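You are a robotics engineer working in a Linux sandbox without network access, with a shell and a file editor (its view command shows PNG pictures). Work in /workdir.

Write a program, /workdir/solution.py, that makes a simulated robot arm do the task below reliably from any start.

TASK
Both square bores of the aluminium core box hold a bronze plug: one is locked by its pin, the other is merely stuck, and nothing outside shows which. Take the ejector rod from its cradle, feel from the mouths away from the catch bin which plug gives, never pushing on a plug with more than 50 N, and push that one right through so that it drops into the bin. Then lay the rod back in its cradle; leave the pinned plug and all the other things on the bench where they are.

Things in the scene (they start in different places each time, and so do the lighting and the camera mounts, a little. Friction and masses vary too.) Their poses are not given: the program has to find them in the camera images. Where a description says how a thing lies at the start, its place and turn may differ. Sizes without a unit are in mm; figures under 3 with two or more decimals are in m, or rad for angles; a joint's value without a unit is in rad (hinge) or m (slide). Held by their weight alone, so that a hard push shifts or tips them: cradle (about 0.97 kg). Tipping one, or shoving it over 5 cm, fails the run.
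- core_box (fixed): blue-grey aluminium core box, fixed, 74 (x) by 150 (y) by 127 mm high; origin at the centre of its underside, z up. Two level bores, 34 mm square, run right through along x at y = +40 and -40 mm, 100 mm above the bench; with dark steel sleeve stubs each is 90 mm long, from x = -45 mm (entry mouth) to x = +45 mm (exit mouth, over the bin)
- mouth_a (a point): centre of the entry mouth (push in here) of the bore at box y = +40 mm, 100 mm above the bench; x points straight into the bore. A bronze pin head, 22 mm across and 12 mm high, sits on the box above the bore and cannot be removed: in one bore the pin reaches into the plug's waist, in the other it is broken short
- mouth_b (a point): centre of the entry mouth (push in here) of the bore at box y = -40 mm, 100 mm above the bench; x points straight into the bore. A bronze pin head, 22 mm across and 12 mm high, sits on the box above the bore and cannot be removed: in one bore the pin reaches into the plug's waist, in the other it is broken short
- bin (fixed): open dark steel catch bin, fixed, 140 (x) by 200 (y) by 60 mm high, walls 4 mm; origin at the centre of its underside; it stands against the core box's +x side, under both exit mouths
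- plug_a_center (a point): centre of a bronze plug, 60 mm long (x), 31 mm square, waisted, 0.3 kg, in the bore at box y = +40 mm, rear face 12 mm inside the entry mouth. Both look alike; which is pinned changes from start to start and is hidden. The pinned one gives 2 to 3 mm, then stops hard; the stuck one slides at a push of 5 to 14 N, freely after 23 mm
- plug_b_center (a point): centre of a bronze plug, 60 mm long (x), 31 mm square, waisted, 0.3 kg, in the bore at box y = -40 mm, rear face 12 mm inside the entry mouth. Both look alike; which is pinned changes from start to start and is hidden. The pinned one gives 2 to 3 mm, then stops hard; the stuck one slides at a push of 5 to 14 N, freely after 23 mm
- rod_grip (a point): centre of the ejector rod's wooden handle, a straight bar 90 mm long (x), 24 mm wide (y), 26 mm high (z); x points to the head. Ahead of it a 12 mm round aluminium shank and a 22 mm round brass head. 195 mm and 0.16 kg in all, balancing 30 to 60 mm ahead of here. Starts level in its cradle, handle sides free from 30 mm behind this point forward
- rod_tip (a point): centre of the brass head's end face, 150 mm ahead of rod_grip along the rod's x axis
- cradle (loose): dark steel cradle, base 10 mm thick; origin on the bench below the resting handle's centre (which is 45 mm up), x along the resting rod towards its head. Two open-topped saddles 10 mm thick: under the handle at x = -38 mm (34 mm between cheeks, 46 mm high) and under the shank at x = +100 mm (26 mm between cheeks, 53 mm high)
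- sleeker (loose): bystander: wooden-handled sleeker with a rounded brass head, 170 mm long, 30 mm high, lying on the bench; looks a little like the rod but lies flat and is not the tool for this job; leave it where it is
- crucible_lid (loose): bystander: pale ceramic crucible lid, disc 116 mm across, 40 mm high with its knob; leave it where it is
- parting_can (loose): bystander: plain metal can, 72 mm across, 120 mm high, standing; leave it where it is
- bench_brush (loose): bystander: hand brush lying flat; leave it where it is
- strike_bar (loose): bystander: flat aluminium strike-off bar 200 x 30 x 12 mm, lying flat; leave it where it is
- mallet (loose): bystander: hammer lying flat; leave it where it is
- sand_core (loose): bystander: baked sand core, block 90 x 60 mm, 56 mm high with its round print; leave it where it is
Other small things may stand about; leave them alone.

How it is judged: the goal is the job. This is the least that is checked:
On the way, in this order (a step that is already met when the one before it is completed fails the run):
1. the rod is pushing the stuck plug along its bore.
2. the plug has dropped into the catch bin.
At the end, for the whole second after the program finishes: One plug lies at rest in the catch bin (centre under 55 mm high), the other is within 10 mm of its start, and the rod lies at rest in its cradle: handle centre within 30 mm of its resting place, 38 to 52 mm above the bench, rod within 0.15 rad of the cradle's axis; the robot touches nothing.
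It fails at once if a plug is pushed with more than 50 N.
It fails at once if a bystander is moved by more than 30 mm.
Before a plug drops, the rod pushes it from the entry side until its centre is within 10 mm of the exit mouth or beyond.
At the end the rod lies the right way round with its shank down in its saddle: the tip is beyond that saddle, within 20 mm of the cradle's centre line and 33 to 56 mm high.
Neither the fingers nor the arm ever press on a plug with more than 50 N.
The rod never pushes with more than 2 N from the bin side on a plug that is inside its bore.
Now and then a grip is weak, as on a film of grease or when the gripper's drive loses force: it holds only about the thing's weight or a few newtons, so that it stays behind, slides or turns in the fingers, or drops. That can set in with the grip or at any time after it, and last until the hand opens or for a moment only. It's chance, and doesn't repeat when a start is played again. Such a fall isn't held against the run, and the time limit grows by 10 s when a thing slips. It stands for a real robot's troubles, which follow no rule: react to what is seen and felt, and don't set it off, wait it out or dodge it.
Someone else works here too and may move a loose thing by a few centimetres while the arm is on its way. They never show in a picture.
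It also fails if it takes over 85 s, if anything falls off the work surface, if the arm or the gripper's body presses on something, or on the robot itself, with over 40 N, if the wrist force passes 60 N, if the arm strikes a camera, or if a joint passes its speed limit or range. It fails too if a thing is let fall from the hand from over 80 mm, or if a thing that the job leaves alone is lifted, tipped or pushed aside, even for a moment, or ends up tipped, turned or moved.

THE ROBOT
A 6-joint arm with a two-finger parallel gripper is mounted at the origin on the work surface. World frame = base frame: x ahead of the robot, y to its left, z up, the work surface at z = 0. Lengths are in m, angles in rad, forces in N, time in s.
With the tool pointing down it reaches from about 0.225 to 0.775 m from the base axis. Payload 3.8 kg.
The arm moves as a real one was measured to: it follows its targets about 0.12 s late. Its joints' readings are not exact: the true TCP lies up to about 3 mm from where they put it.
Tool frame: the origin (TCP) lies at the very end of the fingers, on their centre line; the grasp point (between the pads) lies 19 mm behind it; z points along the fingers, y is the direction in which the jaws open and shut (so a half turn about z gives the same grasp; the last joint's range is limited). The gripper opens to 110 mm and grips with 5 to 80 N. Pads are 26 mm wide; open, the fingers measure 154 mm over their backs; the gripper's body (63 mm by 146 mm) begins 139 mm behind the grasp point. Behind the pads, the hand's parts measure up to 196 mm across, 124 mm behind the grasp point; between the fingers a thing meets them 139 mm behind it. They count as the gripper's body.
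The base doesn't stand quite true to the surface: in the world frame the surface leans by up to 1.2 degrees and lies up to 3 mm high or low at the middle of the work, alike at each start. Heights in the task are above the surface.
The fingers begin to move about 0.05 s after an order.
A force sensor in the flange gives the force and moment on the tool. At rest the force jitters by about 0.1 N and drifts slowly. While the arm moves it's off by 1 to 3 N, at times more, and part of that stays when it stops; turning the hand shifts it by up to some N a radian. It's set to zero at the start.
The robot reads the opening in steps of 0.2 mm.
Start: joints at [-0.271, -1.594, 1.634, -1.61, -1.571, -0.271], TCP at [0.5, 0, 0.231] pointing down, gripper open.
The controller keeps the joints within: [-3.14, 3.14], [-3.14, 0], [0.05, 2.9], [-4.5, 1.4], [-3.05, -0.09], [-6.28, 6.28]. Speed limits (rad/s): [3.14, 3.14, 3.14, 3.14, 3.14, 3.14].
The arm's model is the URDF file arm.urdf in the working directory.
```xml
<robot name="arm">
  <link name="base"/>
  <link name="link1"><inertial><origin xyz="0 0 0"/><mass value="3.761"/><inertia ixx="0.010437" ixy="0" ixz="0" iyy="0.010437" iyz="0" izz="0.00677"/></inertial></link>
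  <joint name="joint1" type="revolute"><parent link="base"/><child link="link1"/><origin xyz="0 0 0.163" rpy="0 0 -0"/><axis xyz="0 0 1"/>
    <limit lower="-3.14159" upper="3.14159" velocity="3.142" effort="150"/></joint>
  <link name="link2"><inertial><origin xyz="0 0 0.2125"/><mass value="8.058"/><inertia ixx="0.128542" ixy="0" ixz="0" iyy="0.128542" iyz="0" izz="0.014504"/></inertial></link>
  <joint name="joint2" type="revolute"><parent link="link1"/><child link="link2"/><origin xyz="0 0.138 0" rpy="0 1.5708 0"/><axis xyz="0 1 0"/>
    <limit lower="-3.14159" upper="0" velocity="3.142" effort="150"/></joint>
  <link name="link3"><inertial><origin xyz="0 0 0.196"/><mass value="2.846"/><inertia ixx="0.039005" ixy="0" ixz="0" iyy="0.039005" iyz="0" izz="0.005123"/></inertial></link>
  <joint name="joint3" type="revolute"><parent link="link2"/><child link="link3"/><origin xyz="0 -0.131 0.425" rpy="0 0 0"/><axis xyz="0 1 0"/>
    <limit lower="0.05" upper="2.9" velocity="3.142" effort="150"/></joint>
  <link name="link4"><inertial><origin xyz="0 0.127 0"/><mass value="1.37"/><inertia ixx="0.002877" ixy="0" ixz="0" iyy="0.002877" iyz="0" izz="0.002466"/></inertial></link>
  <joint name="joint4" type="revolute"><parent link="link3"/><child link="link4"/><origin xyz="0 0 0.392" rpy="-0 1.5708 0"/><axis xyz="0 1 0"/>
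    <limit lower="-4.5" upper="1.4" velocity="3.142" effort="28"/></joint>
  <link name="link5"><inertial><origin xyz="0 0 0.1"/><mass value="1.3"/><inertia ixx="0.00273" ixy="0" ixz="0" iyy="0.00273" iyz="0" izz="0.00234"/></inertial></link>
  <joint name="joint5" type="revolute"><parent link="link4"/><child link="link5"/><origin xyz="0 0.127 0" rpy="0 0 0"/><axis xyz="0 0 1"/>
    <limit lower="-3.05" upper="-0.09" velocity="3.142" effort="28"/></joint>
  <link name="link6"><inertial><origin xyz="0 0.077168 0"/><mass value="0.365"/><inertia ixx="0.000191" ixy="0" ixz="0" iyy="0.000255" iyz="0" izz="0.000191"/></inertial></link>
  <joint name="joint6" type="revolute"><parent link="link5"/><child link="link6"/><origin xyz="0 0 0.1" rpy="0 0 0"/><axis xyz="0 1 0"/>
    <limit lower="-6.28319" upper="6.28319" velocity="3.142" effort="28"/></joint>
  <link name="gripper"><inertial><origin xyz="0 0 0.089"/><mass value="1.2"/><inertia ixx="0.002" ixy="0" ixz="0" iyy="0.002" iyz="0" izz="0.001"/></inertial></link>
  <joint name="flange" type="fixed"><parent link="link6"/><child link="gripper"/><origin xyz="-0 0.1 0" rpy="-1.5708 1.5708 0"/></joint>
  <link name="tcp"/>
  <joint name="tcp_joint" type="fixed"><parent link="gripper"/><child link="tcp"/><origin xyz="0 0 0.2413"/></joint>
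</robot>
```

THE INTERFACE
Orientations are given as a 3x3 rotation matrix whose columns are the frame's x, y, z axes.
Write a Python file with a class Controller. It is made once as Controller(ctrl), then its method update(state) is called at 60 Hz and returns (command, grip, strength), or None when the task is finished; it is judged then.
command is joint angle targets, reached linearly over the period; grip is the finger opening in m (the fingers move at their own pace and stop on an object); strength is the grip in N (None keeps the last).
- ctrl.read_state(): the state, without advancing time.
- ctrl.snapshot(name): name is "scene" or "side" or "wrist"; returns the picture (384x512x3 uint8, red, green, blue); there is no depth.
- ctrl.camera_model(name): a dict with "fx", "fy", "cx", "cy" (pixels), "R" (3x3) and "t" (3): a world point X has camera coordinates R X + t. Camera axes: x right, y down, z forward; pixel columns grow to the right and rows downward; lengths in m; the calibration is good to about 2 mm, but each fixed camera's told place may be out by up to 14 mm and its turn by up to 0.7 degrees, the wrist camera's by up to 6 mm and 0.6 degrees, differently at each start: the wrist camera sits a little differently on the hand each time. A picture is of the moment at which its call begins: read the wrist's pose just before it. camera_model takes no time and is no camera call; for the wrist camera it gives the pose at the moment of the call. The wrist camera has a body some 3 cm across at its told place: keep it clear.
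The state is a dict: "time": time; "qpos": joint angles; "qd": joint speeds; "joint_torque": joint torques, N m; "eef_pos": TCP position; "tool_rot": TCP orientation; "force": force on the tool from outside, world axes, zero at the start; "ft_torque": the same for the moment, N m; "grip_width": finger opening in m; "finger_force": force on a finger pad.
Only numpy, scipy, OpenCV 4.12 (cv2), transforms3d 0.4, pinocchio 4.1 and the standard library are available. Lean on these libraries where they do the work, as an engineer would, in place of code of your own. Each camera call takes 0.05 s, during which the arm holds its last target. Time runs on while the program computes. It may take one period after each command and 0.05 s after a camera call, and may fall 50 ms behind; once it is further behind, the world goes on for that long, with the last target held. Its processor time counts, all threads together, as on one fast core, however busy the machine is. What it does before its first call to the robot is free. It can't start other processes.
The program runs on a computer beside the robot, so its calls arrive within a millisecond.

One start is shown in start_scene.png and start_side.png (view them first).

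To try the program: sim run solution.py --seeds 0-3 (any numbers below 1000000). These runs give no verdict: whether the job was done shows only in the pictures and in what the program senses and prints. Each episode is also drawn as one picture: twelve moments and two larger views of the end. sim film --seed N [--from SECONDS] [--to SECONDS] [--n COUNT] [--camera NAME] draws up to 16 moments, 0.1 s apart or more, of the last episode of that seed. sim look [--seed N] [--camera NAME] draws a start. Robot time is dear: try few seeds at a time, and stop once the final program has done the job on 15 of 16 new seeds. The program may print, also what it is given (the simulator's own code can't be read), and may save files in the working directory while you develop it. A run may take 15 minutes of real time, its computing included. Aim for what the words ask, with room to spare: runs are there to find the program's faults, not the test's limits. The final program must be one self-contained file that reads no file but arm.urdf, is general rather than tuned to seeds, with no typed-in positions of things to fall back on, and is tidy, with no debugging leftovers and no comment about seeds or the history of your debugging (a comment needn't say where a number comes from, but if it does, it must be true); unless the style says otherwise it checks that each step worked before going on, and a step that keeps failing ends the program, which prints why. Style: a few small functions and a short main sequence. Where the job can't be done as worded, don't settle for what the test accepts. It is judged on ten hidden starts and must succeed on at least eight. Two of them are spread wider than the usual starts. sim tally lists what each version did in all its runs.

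View /workdir/start_scene.png

View /workdir/start_side.png

```bash
cd /workdir; ls -la; sim --help; nproc; python -V; cat arm.urdf | head -5
```

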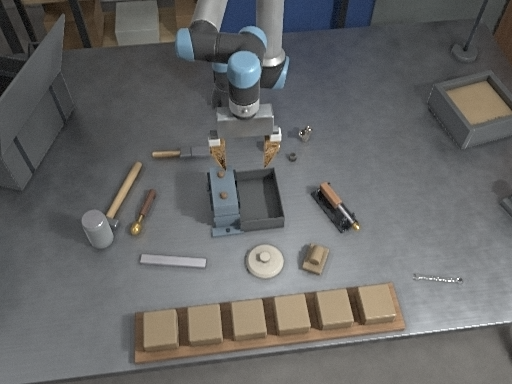

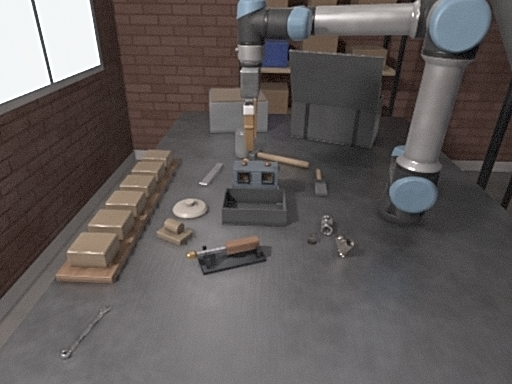

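```text
total 564
drwxr-xr-x  3 agent agent   4096 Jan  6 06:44 .
drwxr-xr-x 23 root  root    4096 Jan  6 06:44 ..
-rw-r--r--  1 agent agent   2853 Jan  1  1970 arm.urdf
drwxr-xr-x  2 agent agent   4096 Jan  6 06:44 pics
-rw-r--r--  1 agent agent 265908 Jan  1  1970 start_scene.png
-rw-r--r--  1 agent agent 293820 Jan  1  1970 start_side.png
usage: sim [-h] {run,look,film,tally} ...

positional arguments:
  {run,look,film,tally}

options:
  -h, --help            show this help message and exit
4
Python 3.13.15
<robot name="arm">
  <link name="base"/>
  <link name="link1"><inertial><origin xyz="0 0 0"/><mass value="3.761"/><inertia ixx="0.010437" ixy="0" ixz="0" iyy="0.010437" iyz="0" izz="0.00677"/></inertial></link>
  <joint name="joint1" type="revolute"><parent link="base"/><child link="link1"/><origin xyz="0 0 0.163" rpy="0 0 -0"/><axis xyz="0 0 1"/>
    <limit lower="-3.14159" upper="3.14159" velocity="3.142" effort="150"/></joint>
```

```bash
cd /workdir; sim run --help; sim look --help; sim film --help; for s in 0 1 2 3 4 5; do sim look --seed $s; done; ls pics
```

```text
usage: sim run [-h] [--seeds SEEDS] [--film] program

positional arguments:
  program

options:
  -h, --help     show this help message and exit
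  --seeds SEEDS
  --film
usage: sim look [-h] [--seed SEED] [--camera CAMERA]

options:
  -h, --help       show this help message and exit
  --seed SEED
  --camera CAMERA
usage: sim film [-h] [--seed SEED] [--from START] [--to STOP] [--n N]
                [--camera CAMERA]

options:
  -h, --help       show this help message and exit
  --seed SEED
  --from START
  --to STOP
  --n N
  --camera CAMERA
picture: /workdir/pics/look_1.png
picture: /workdir/pics/look_2.png
picture: /workdir/pics/look_3.png
picture: /workdir/pics/look_4.png
picture: /workdir/pics/look_5.png
picture: /workdir/pics/look_6.png
look_1.png
look_2.png
look_3.png
look_4.png
look_5.png
look_6.png
```

```bash
cd /workdir; python -c "
import cv2,numpy as np
I=[cv2.imread(f'pics/look_{i}.png') for i in range(1,7)]
print(I[0].shape)
cv2.imwrite('m.png',np.vstack([np.hstack(I[:3]),np.hstack(I[3:])]))"
cat > p0.py <<'E'
import numpy as np, cv2
class Controller:
    def __init__(s,c):
        s.c=c
        np.set_printoptions(precision=4,suppress=True)
        st=c.read_state(); print(st)
        for n in ('scene','side','wrist'):
            print(n,c.camera_model(n)); cv2.imwrite(f'p0_{n}.png',c.snapshot(n)[...,::-1])
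    def update(s,st): return None
E
sim run p0.py --seeds 0
```

View /workdir/m.png

View /workdir/p0_wrist.png

```text
(384, 512, 3)
seed 0: ran (1.45 s)
  peaks (forces smoothed over 0.04 s; joint_speed as a share of its limit): {'wrist_N': 0.02, 'joint_speed': 0.0}
  printed:
    {'time': 0.0, 'qpos': array([-0.2713, -1.5943,  1.6339, -1.6103, -1.5708, -0.2714]), 'qd': array([ 0.001 , -0.0007, -0.0024, -0.0004, -0.0016,  0.    ]), 'joint_torque': array([  0.1114, -23.6799, -24.5321,  -2.8093,  -0.0185,   0.0081]), 'eef_pos': array([ 0.5   , -0.    ,  0.2311]), 'tool_rot': array([[-1., -0., -0.],
           [-0.,  1.,  0.],
           [ 0.,  0., -1.]]), 'force': array([0., 0., 0.]), 'ft_torque': array([-0.0001, -0.001 ,  0.0006]), 'finger_force': 0.0, 'grip_width': 0.11044000000000001}
    scene {'fx': 519.3184059729684, 'fy': 519.3184059729684, 'cx': 256.39927158912286, 'cy': 191.85121884966972, 'R': array([[ 0.1734,  0.9848,  0.0103],
           [ 0.8082, -0.1364, -0.5729],
           [-0.5628,  0.1077, -0.8196]]), 't': array([-0.1325, -0.3406,  1.9819])}
    side {'fx': 367.7272891009043, 'fy': 367.7272891009043, 'cx': 249.97976655420993, 'cy': 191.17047075040895, 'R': array([[-0.998 , -0.0637, -0.0054],
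           [-0.026 ,  0.4823, -0.8756],
           [ 0.0584, -0.8737, -0.483 ]]), 't': array([0.513 , 0.0597, 1.2029])}
    wrist {'fx': 266.54091991330404, 'fy': 266.54091991330404, 'cx': 253.5153947029066, 'cy': 189.80778014485762, 'R': array([[ 0.0001, -1.    , -0.0003],
           [-0.9772, -0.0002,  0.2124],
           [-0.2124,  0.0003, -0.9772]]), 't': array([0.005 , 0.4607, 0.5629])}
1 run
```

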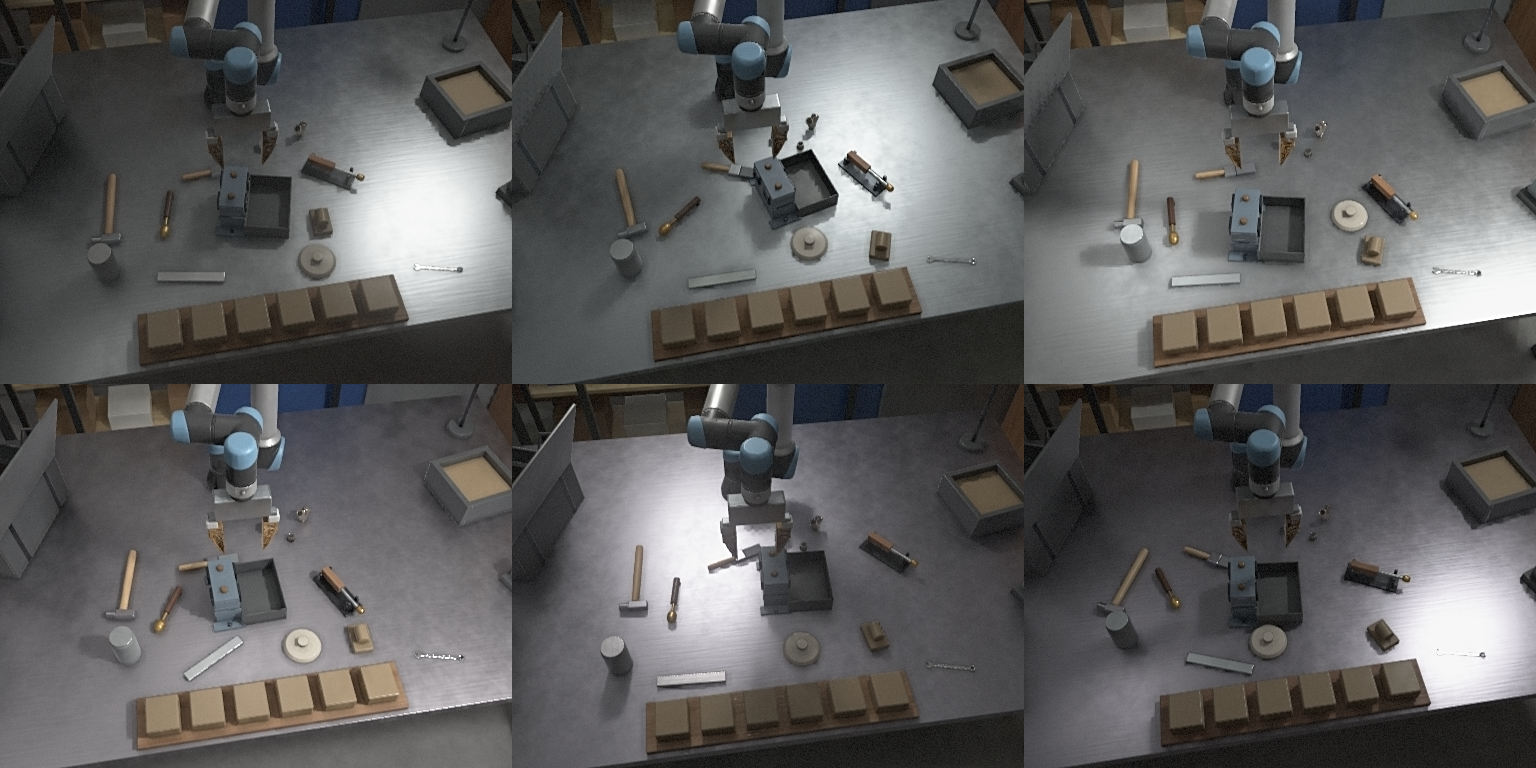

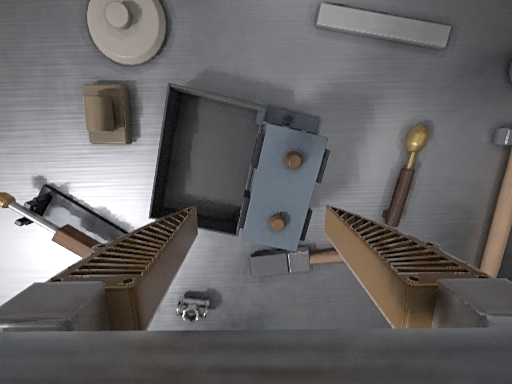

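```bash
cd /workdir; for s in $(seq 6 25); do sim look --seed $s >/dev/null; done; python -c "
import cv2,numpy as np
I=[cv2.imread(f'pics/look_{i}.png')[90:320,60:460] for i in range(7,27)]
cv2.imwrite('m.png',np.vstack([np.hstack(I[i:i+4]) for i in range(0,20,4)]))"
mkdir -p data
cat > p1.py <<'E'
import numpy as np, cv2, pickle, pinocchio as pin, time
from scipy.spatial.transform import Rotation as Ro
M=pin.buildModelFromUrdf('arm.urdf');D=M.createData();F=M.getFrameId('tcp')
def fk(q):
    pin.framesForwardKinematics(M,D,q);return D.oMf[F].homogeneous.copy()
def ik(T,q):
    q=q.copy()
    for _ in range(30):
        C=fk(q);e=np.r_[T[:3,3]-C[:3,3],pin.log3(T[:3,:3]@C[:3,:3].T)]
        if np.abs(e).max()<1e-6:break
        J=pin.computeFrameJacobian(M,D,q,F,pin.LOCAL_WORLD_ALIGNED);d=np.linalg.solve(J,e);q+=d*min(1,.5/np.abs(d).max())
    return q
def pose(p,yaw,tilt=0):
    T=np.eye(4);T[:3,:3]=Ro.from_euler('ZY',[yaw,-tilt]).as_matrix()@np.diag([-1,1,-1.]);T[:3,3]=p;return T
class Controller:
    def __init__(s,c):
        s.c=c;s.q=c.read_state()['qpos'].copy();s.g=s.run();s.shots=[];s.log=[]
    def move(s,T,d):
        q0=s.q;q1=ik(T,q0);n=int(d*60)
        for i in range(1,n+1):
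            u=i/n;s.q=q0+(q1-q0)*u**3*(10-15*u+6*u*u);yield
        for i in range(25):yield
    def shot(s,n='wrist'):
        st=s.c.read_state();m=s.c.camera_model(n);s.shots.append((n,st,m,s.c.snapshot(n)))
    def run(s):
        s.shot();s.shot('scene');s.shot('side')
        for p,y,t in [((.5,-.03,.23),1.57,0),((.52,-.16,.17),1.57,.45),((.48,.2,.25),1.0,0),((.48,.28,.12),1.0,0),((.48,.28,.12),1.0,.45),((.45,.33,.1),0,0.3)]:
            yield from s.move(pose(p,y,t),1.5);s.shot()
        pickle.dump((s.shots,s.log),open(f'data/p1_{time.time():.0f}.pkl','wb'))
    def update(s,st):
        s.log.append((st,s.q))
        try: next(s.g)
        except StopIteration: return None
        return s.q,.11,None
E
sim run p1.py --seeds 0-2; ls data
python -c "
import cv2,numpy as np,pickle,glob
S=pickle.load(open(sorted(glob.glob('data/p1*'))[0],'rb'))[0][3:]
I=[cv2.resize(s[3][...,::-1],None,fx=1.3,fy=1.3,interpolation=cv2.INTER_CUBIC) for s in S]
cv2.imwrite('m2.png',np.vstack([np.hstack(I[:3]),np.hstack(I[3:])]))"
```

View /workdir/m.png

View /workdir/m2.png

```text
seed 0: ran (13.25 s)
  peaks (forces smoothed over 0.04 s; joint_speed as a share of its limit): {'wrist_N': 1.83, 'joint_speed': 0.63}
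seed 1: ran (13.25 s)
  peaks (forces smoothed over 0.04 s; joint_speed as a share of its limit): {'wrist_N': 1.83, 'joint_speed': 0.63}
seed 2: ran (13.25 s)
  peaks (forces smoothed over 0.04 s; joint_speed as a share of its limit): {'wrist_N': 1.83, 'joint_speed': 0.63}
seed 0 drawn, picture: /workdir/pics/film_4_0.png
seed 1 drawn, picture: /workdir/pics/film_4_1.png
seed 2 drawn, picture: /workdir/pics/film_4_2.png
3 run
p1_1799218049.pkl
```

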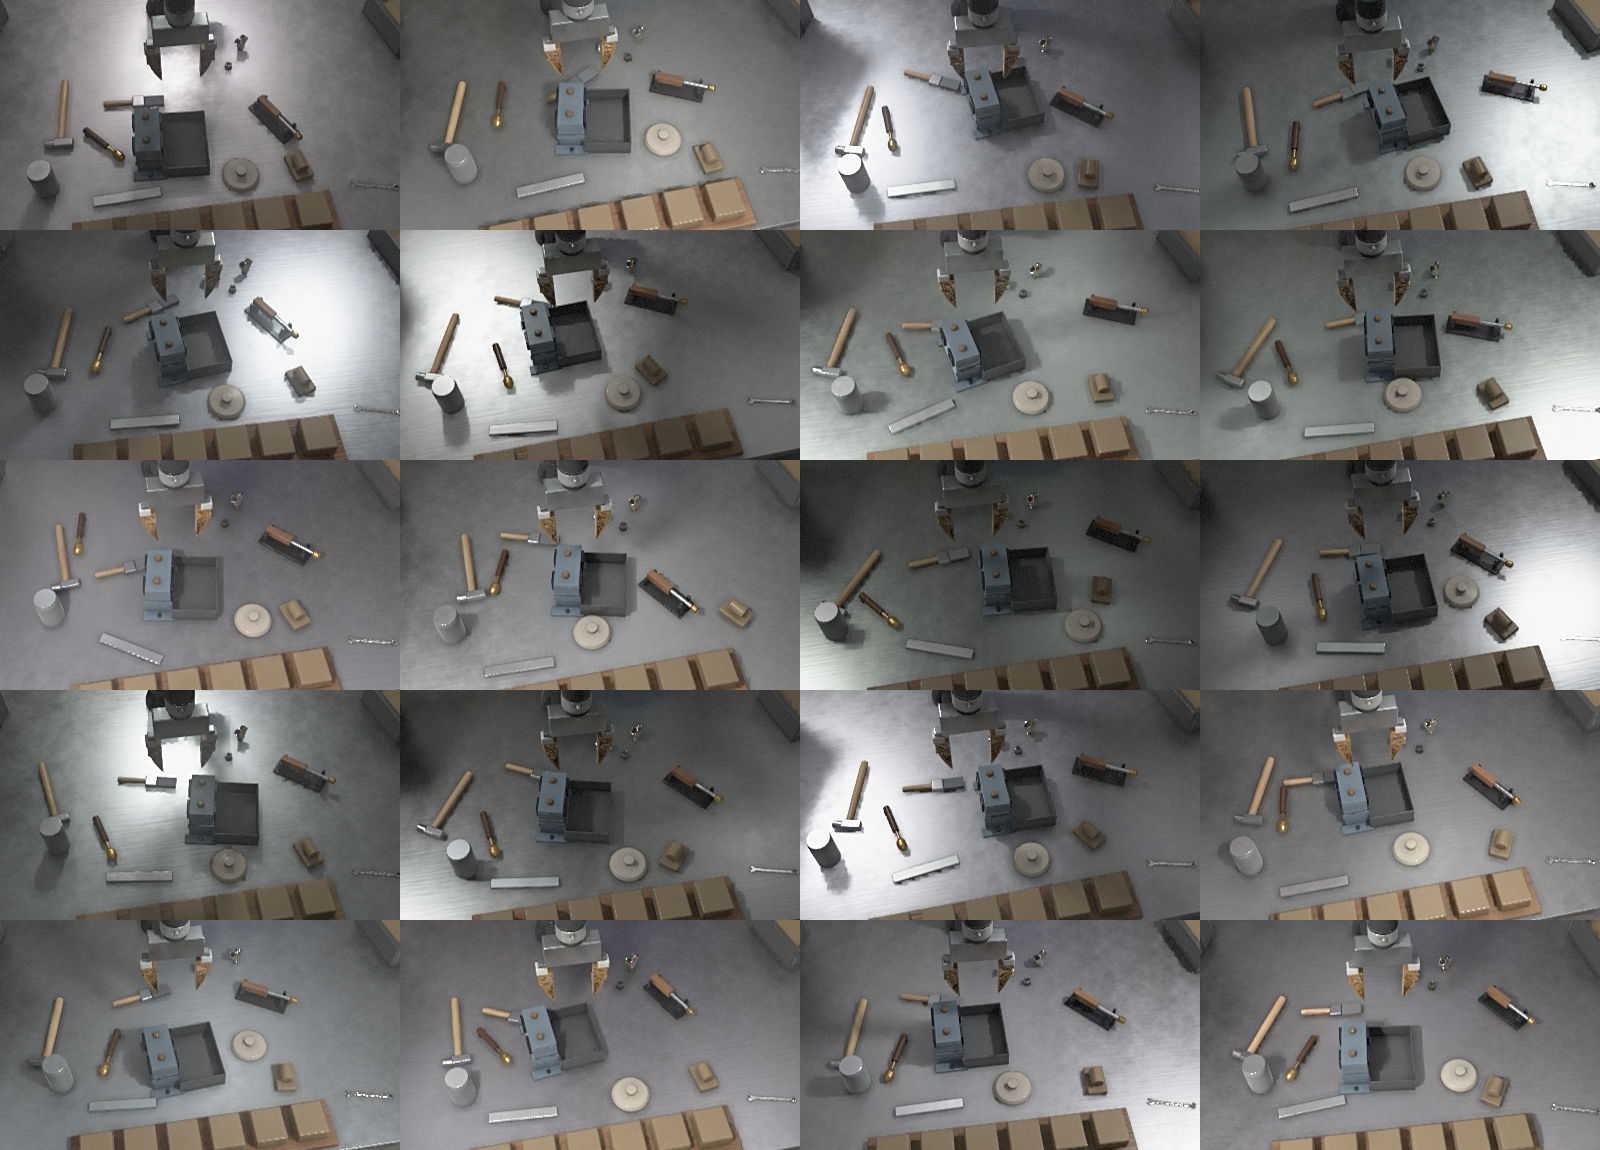

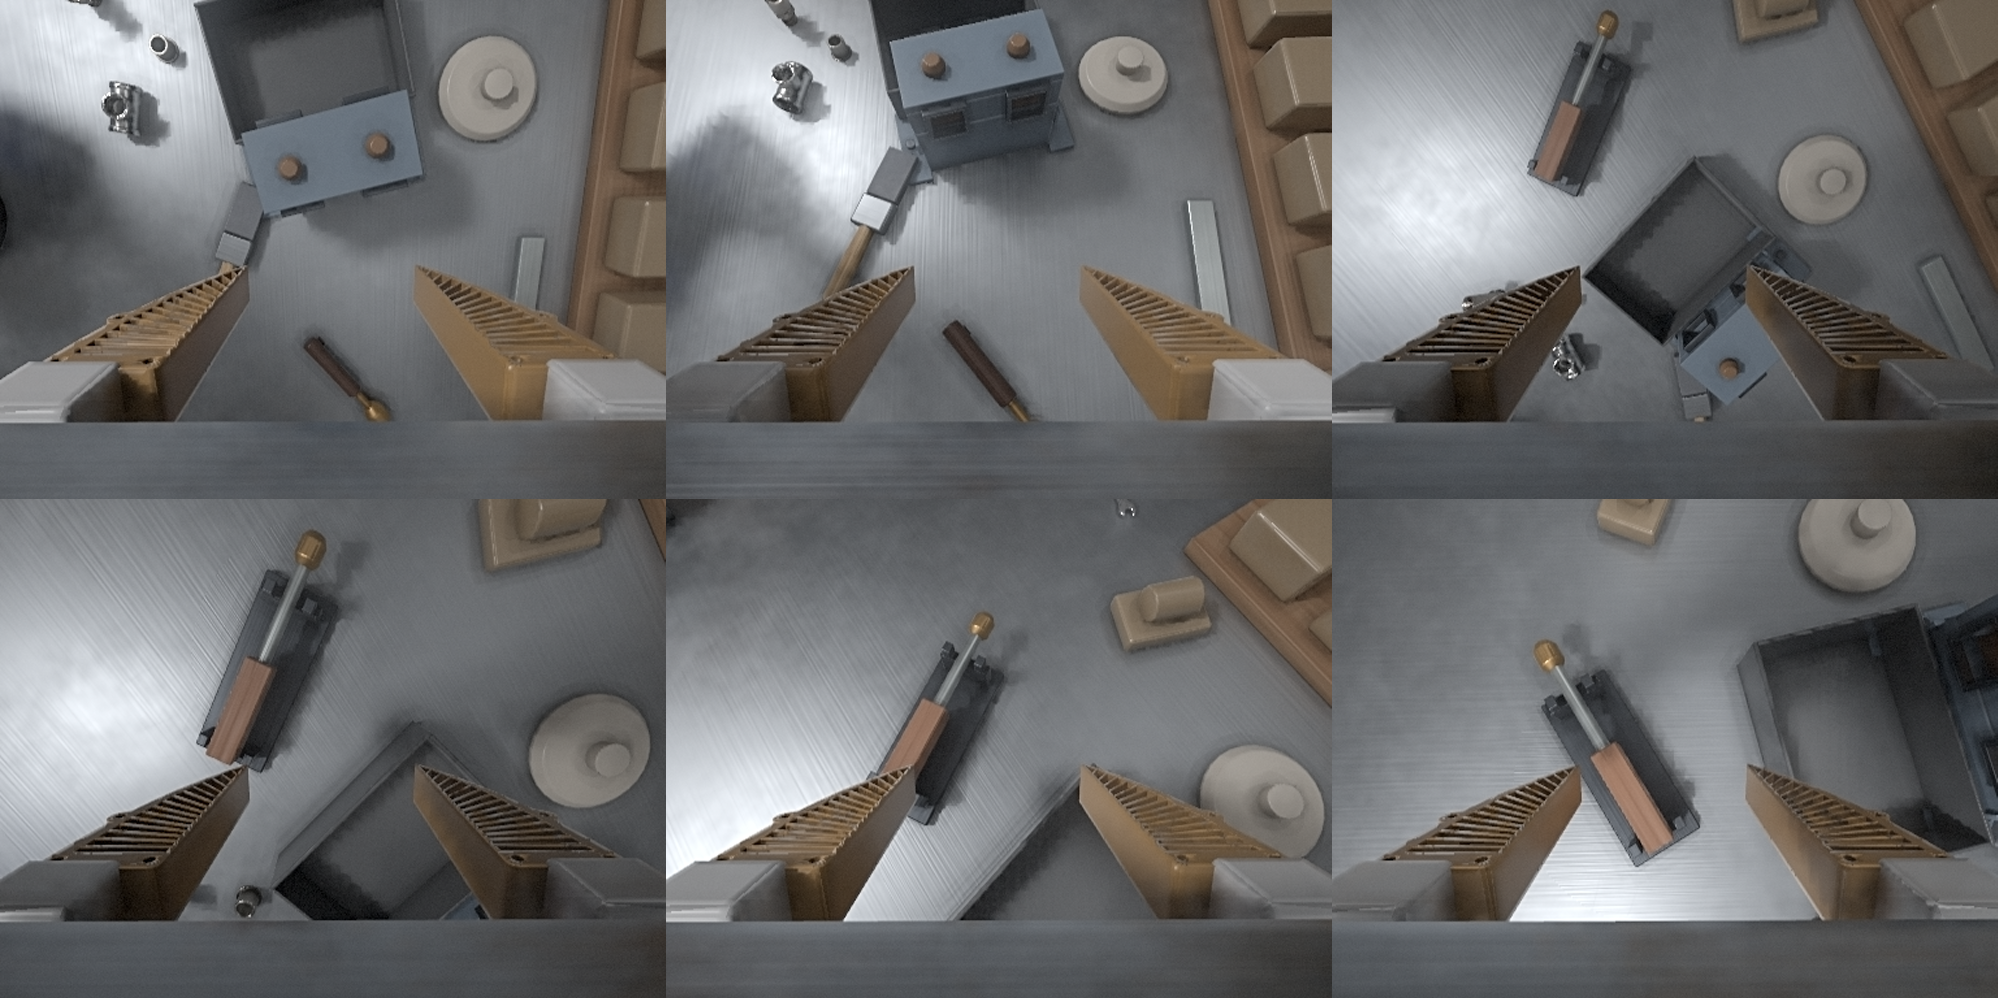

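```bash
cd /workdir; python -c "
import cv2,numpy as np,pickle,glob
S,L=pickle.load(open(sorted(glob.glob('data/p1*'))[0],'rb'))
def z(i,x,y,w,h,f):
    a=S[i][3][y:y+h,x:x+w,::-1]; a=(255*(a/255.)**.7).astype('uint8'); return cv2.resize(a,None,fx=f,fy=f,interpolation=cv2.INTER_CUBIC)
cv2.imwrite('m2.png',np.hstack([z(6,140,10,140,220,4.5),z(8,140,90,150,220,4.5)]))
cv2.imwrite('m.png',np.vstack([z(4,150,0,200,150,5),z(3,150,40,200,140,5)]))
np.set_printoptions(precision=4,suppress=True,linewidth=150)
t=np.array([l[0]['time'] for l in L]);q=np.array([l[0]['qpos'] for l in L]);c=np.array([l[1] for l in L]);f=np.array([l[0]['force'] for l in L])
for i in range(0,130,5):print(round(t[i],3),c[i,5]-c[0,5],q[i,5]-q[0,5],f[i])
for n,st,m,im in S:
    T=np.eye(4);T[:3,:3]=st['tool_rot'];T[:3,3]=st['eef_pos'];C=np.eye(4);C[:3,:3]=m['R'];C[:3,3]=m['t']
    if n=='wrist':print(m['fx'],m['cx'],m['cy'],np.linalg.inv(C@T)[:3,3],st['force'],st['ft_torque'],st['eef_pos'])
"
```

View /workdir/m.png

View /workdir/m2.png

```text
0.0 0.0 0.0 [0. 0. 0.]
0.233 -0.002566347718939266 -0.00014399999999997748 [ 0.098  -0.1469  0.03  ]
0.317 -0.018792288135458635 -0.0028679999999999817 [-0.0382  0.2018  0.3402]
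0.4 -0.05783595726270829 -0.016295999999999977 [0.3678 0.1793 0.335 ]
0.483 -0.12450925707369948 -0.04894799999999999 [0.5497 1.0538 0.2938]
0.567 -0.21989874607846693 -0.106512 [1.2544 1.5256 1.0048]
0.65 -0.34198652990123174 -0.191556 [ 0.9986  1.3977 -1.0741]
0.733 -0.48627115185756425 -0.303324 [ 0.798   2.2389 -2.0651]
0.817 -0.6463884835315461 -0.438312 [ 1.3111  2.9385 -0.7295]
0.9 -0.8147326153529344 -0.5910120000000001 [1.9617 3.5107 0.0037]
0.983 -0.9830767471743227 -0.75444 [2.8667 3.5043 0.0059]
1.067 -1.1431940788483046 -0.920736 [1.0389 4.4969 0.1304]
1.15 -1.2874787008046367 -1.081896 [ 0.9458  4.9209 -1.6252]
1.233 -1.4095664846274014 -1.230132 [ 1.7239  6.8936 -0.0073]
1.317 -1.50495597363217 -1.358868 [1.9803 6.966  1.259 ]
1.4 -1.5716292734431612 -1.4630159999999999 [ 2.4166  7.8864 -0.2506]
1.483 -1.6106729425704107 -1.539876 [2.0546 8.2248 0.4273]
1.567 -1.6268988829869293 -1.589448 [ 1.3997  8.6276 -0.4499]
1.65 -1.6294652307058688 -1.61538 [ 1.0687  9.1055 -0.0944]
1.733 -1.6294652307058688 -1.62528 [ 1.4457  8.702  -0.0874]
1.817 -1.6294652307058688 -1.628256 [ 1.2143  8.5179 -0.1397]
1.9 -1.6294652307058688 -1.6290959999999999 [ 1.4946  8.4659 -0.0724]
1.983 -1.6294652307058688 -1.62936 [ 1.1998  8.4587 -0.0242]
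2.067 -1.6294652307058688 -1.62948 [ 0.9287  8.58   -0.0488]
2.2 -1.6302222822156553 -1.629588 [ 1.2558  8.44   -0.0388]
2.283 -1.6350088014388213 -1.6303079999999999 [1.5047 8.8952 0.29  ]
266.54091991330404 253.5153947029066 189.80778014485762 [-0.0698  0.0049 -0.2211] [0. 0. 0.] [0.0112 0.0075 0.0042] [0.5    0.     0.2311]
266.54091991330404 253.5153947029066 189.80778014485762 [-0.0698  0.0049 -0.2211] [ 0.9287  8.58   -0.0488] [ 0.0433  0.0071 -0.0144] [ 0.5  -0.03  0.23]
266.54091991330404 253.5153947029066 189.80778014485762 [-0.0698  0.0049 -0.2211] [1.349  6.151  0.7929] [-1.0836 -0.017  -0.0198] [ 0.52 -0.16  0.17]
266.54091991330404 253.5153947029066 189.80778014485762 [-0.0698  0.0049 -0.2211] [1.9623 4.7328 0.0585] [ 0.0394 -0.0128 -0.0304] [0.48 0.2  0.25]
266.54091991330404 253.5153947029066 189.80778014485762 [-0.0698  0.0049 -0.2212] [2.7069 5.0475 0.311 ] [ 0.0288 -0.0094 -0.0378] [0.48 0.28 0.12]
266.54091991330404 253.5153947029066 189.80778014485762 [-0.0698  0.0049 -0.2212] [1.6287 3.7462 1.1454] [-0.9272  0.6295 -0.0414] [0.48 0.28 0.12]
266.54091991330404 253.5153947029066 189.80778014485762 [-0.0698  0.0049 -0.2212] [-1.218   0.0164  0.809 ] [0.0049 0.8076 0.0223] [0.45 0.33 0.1 ]
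```

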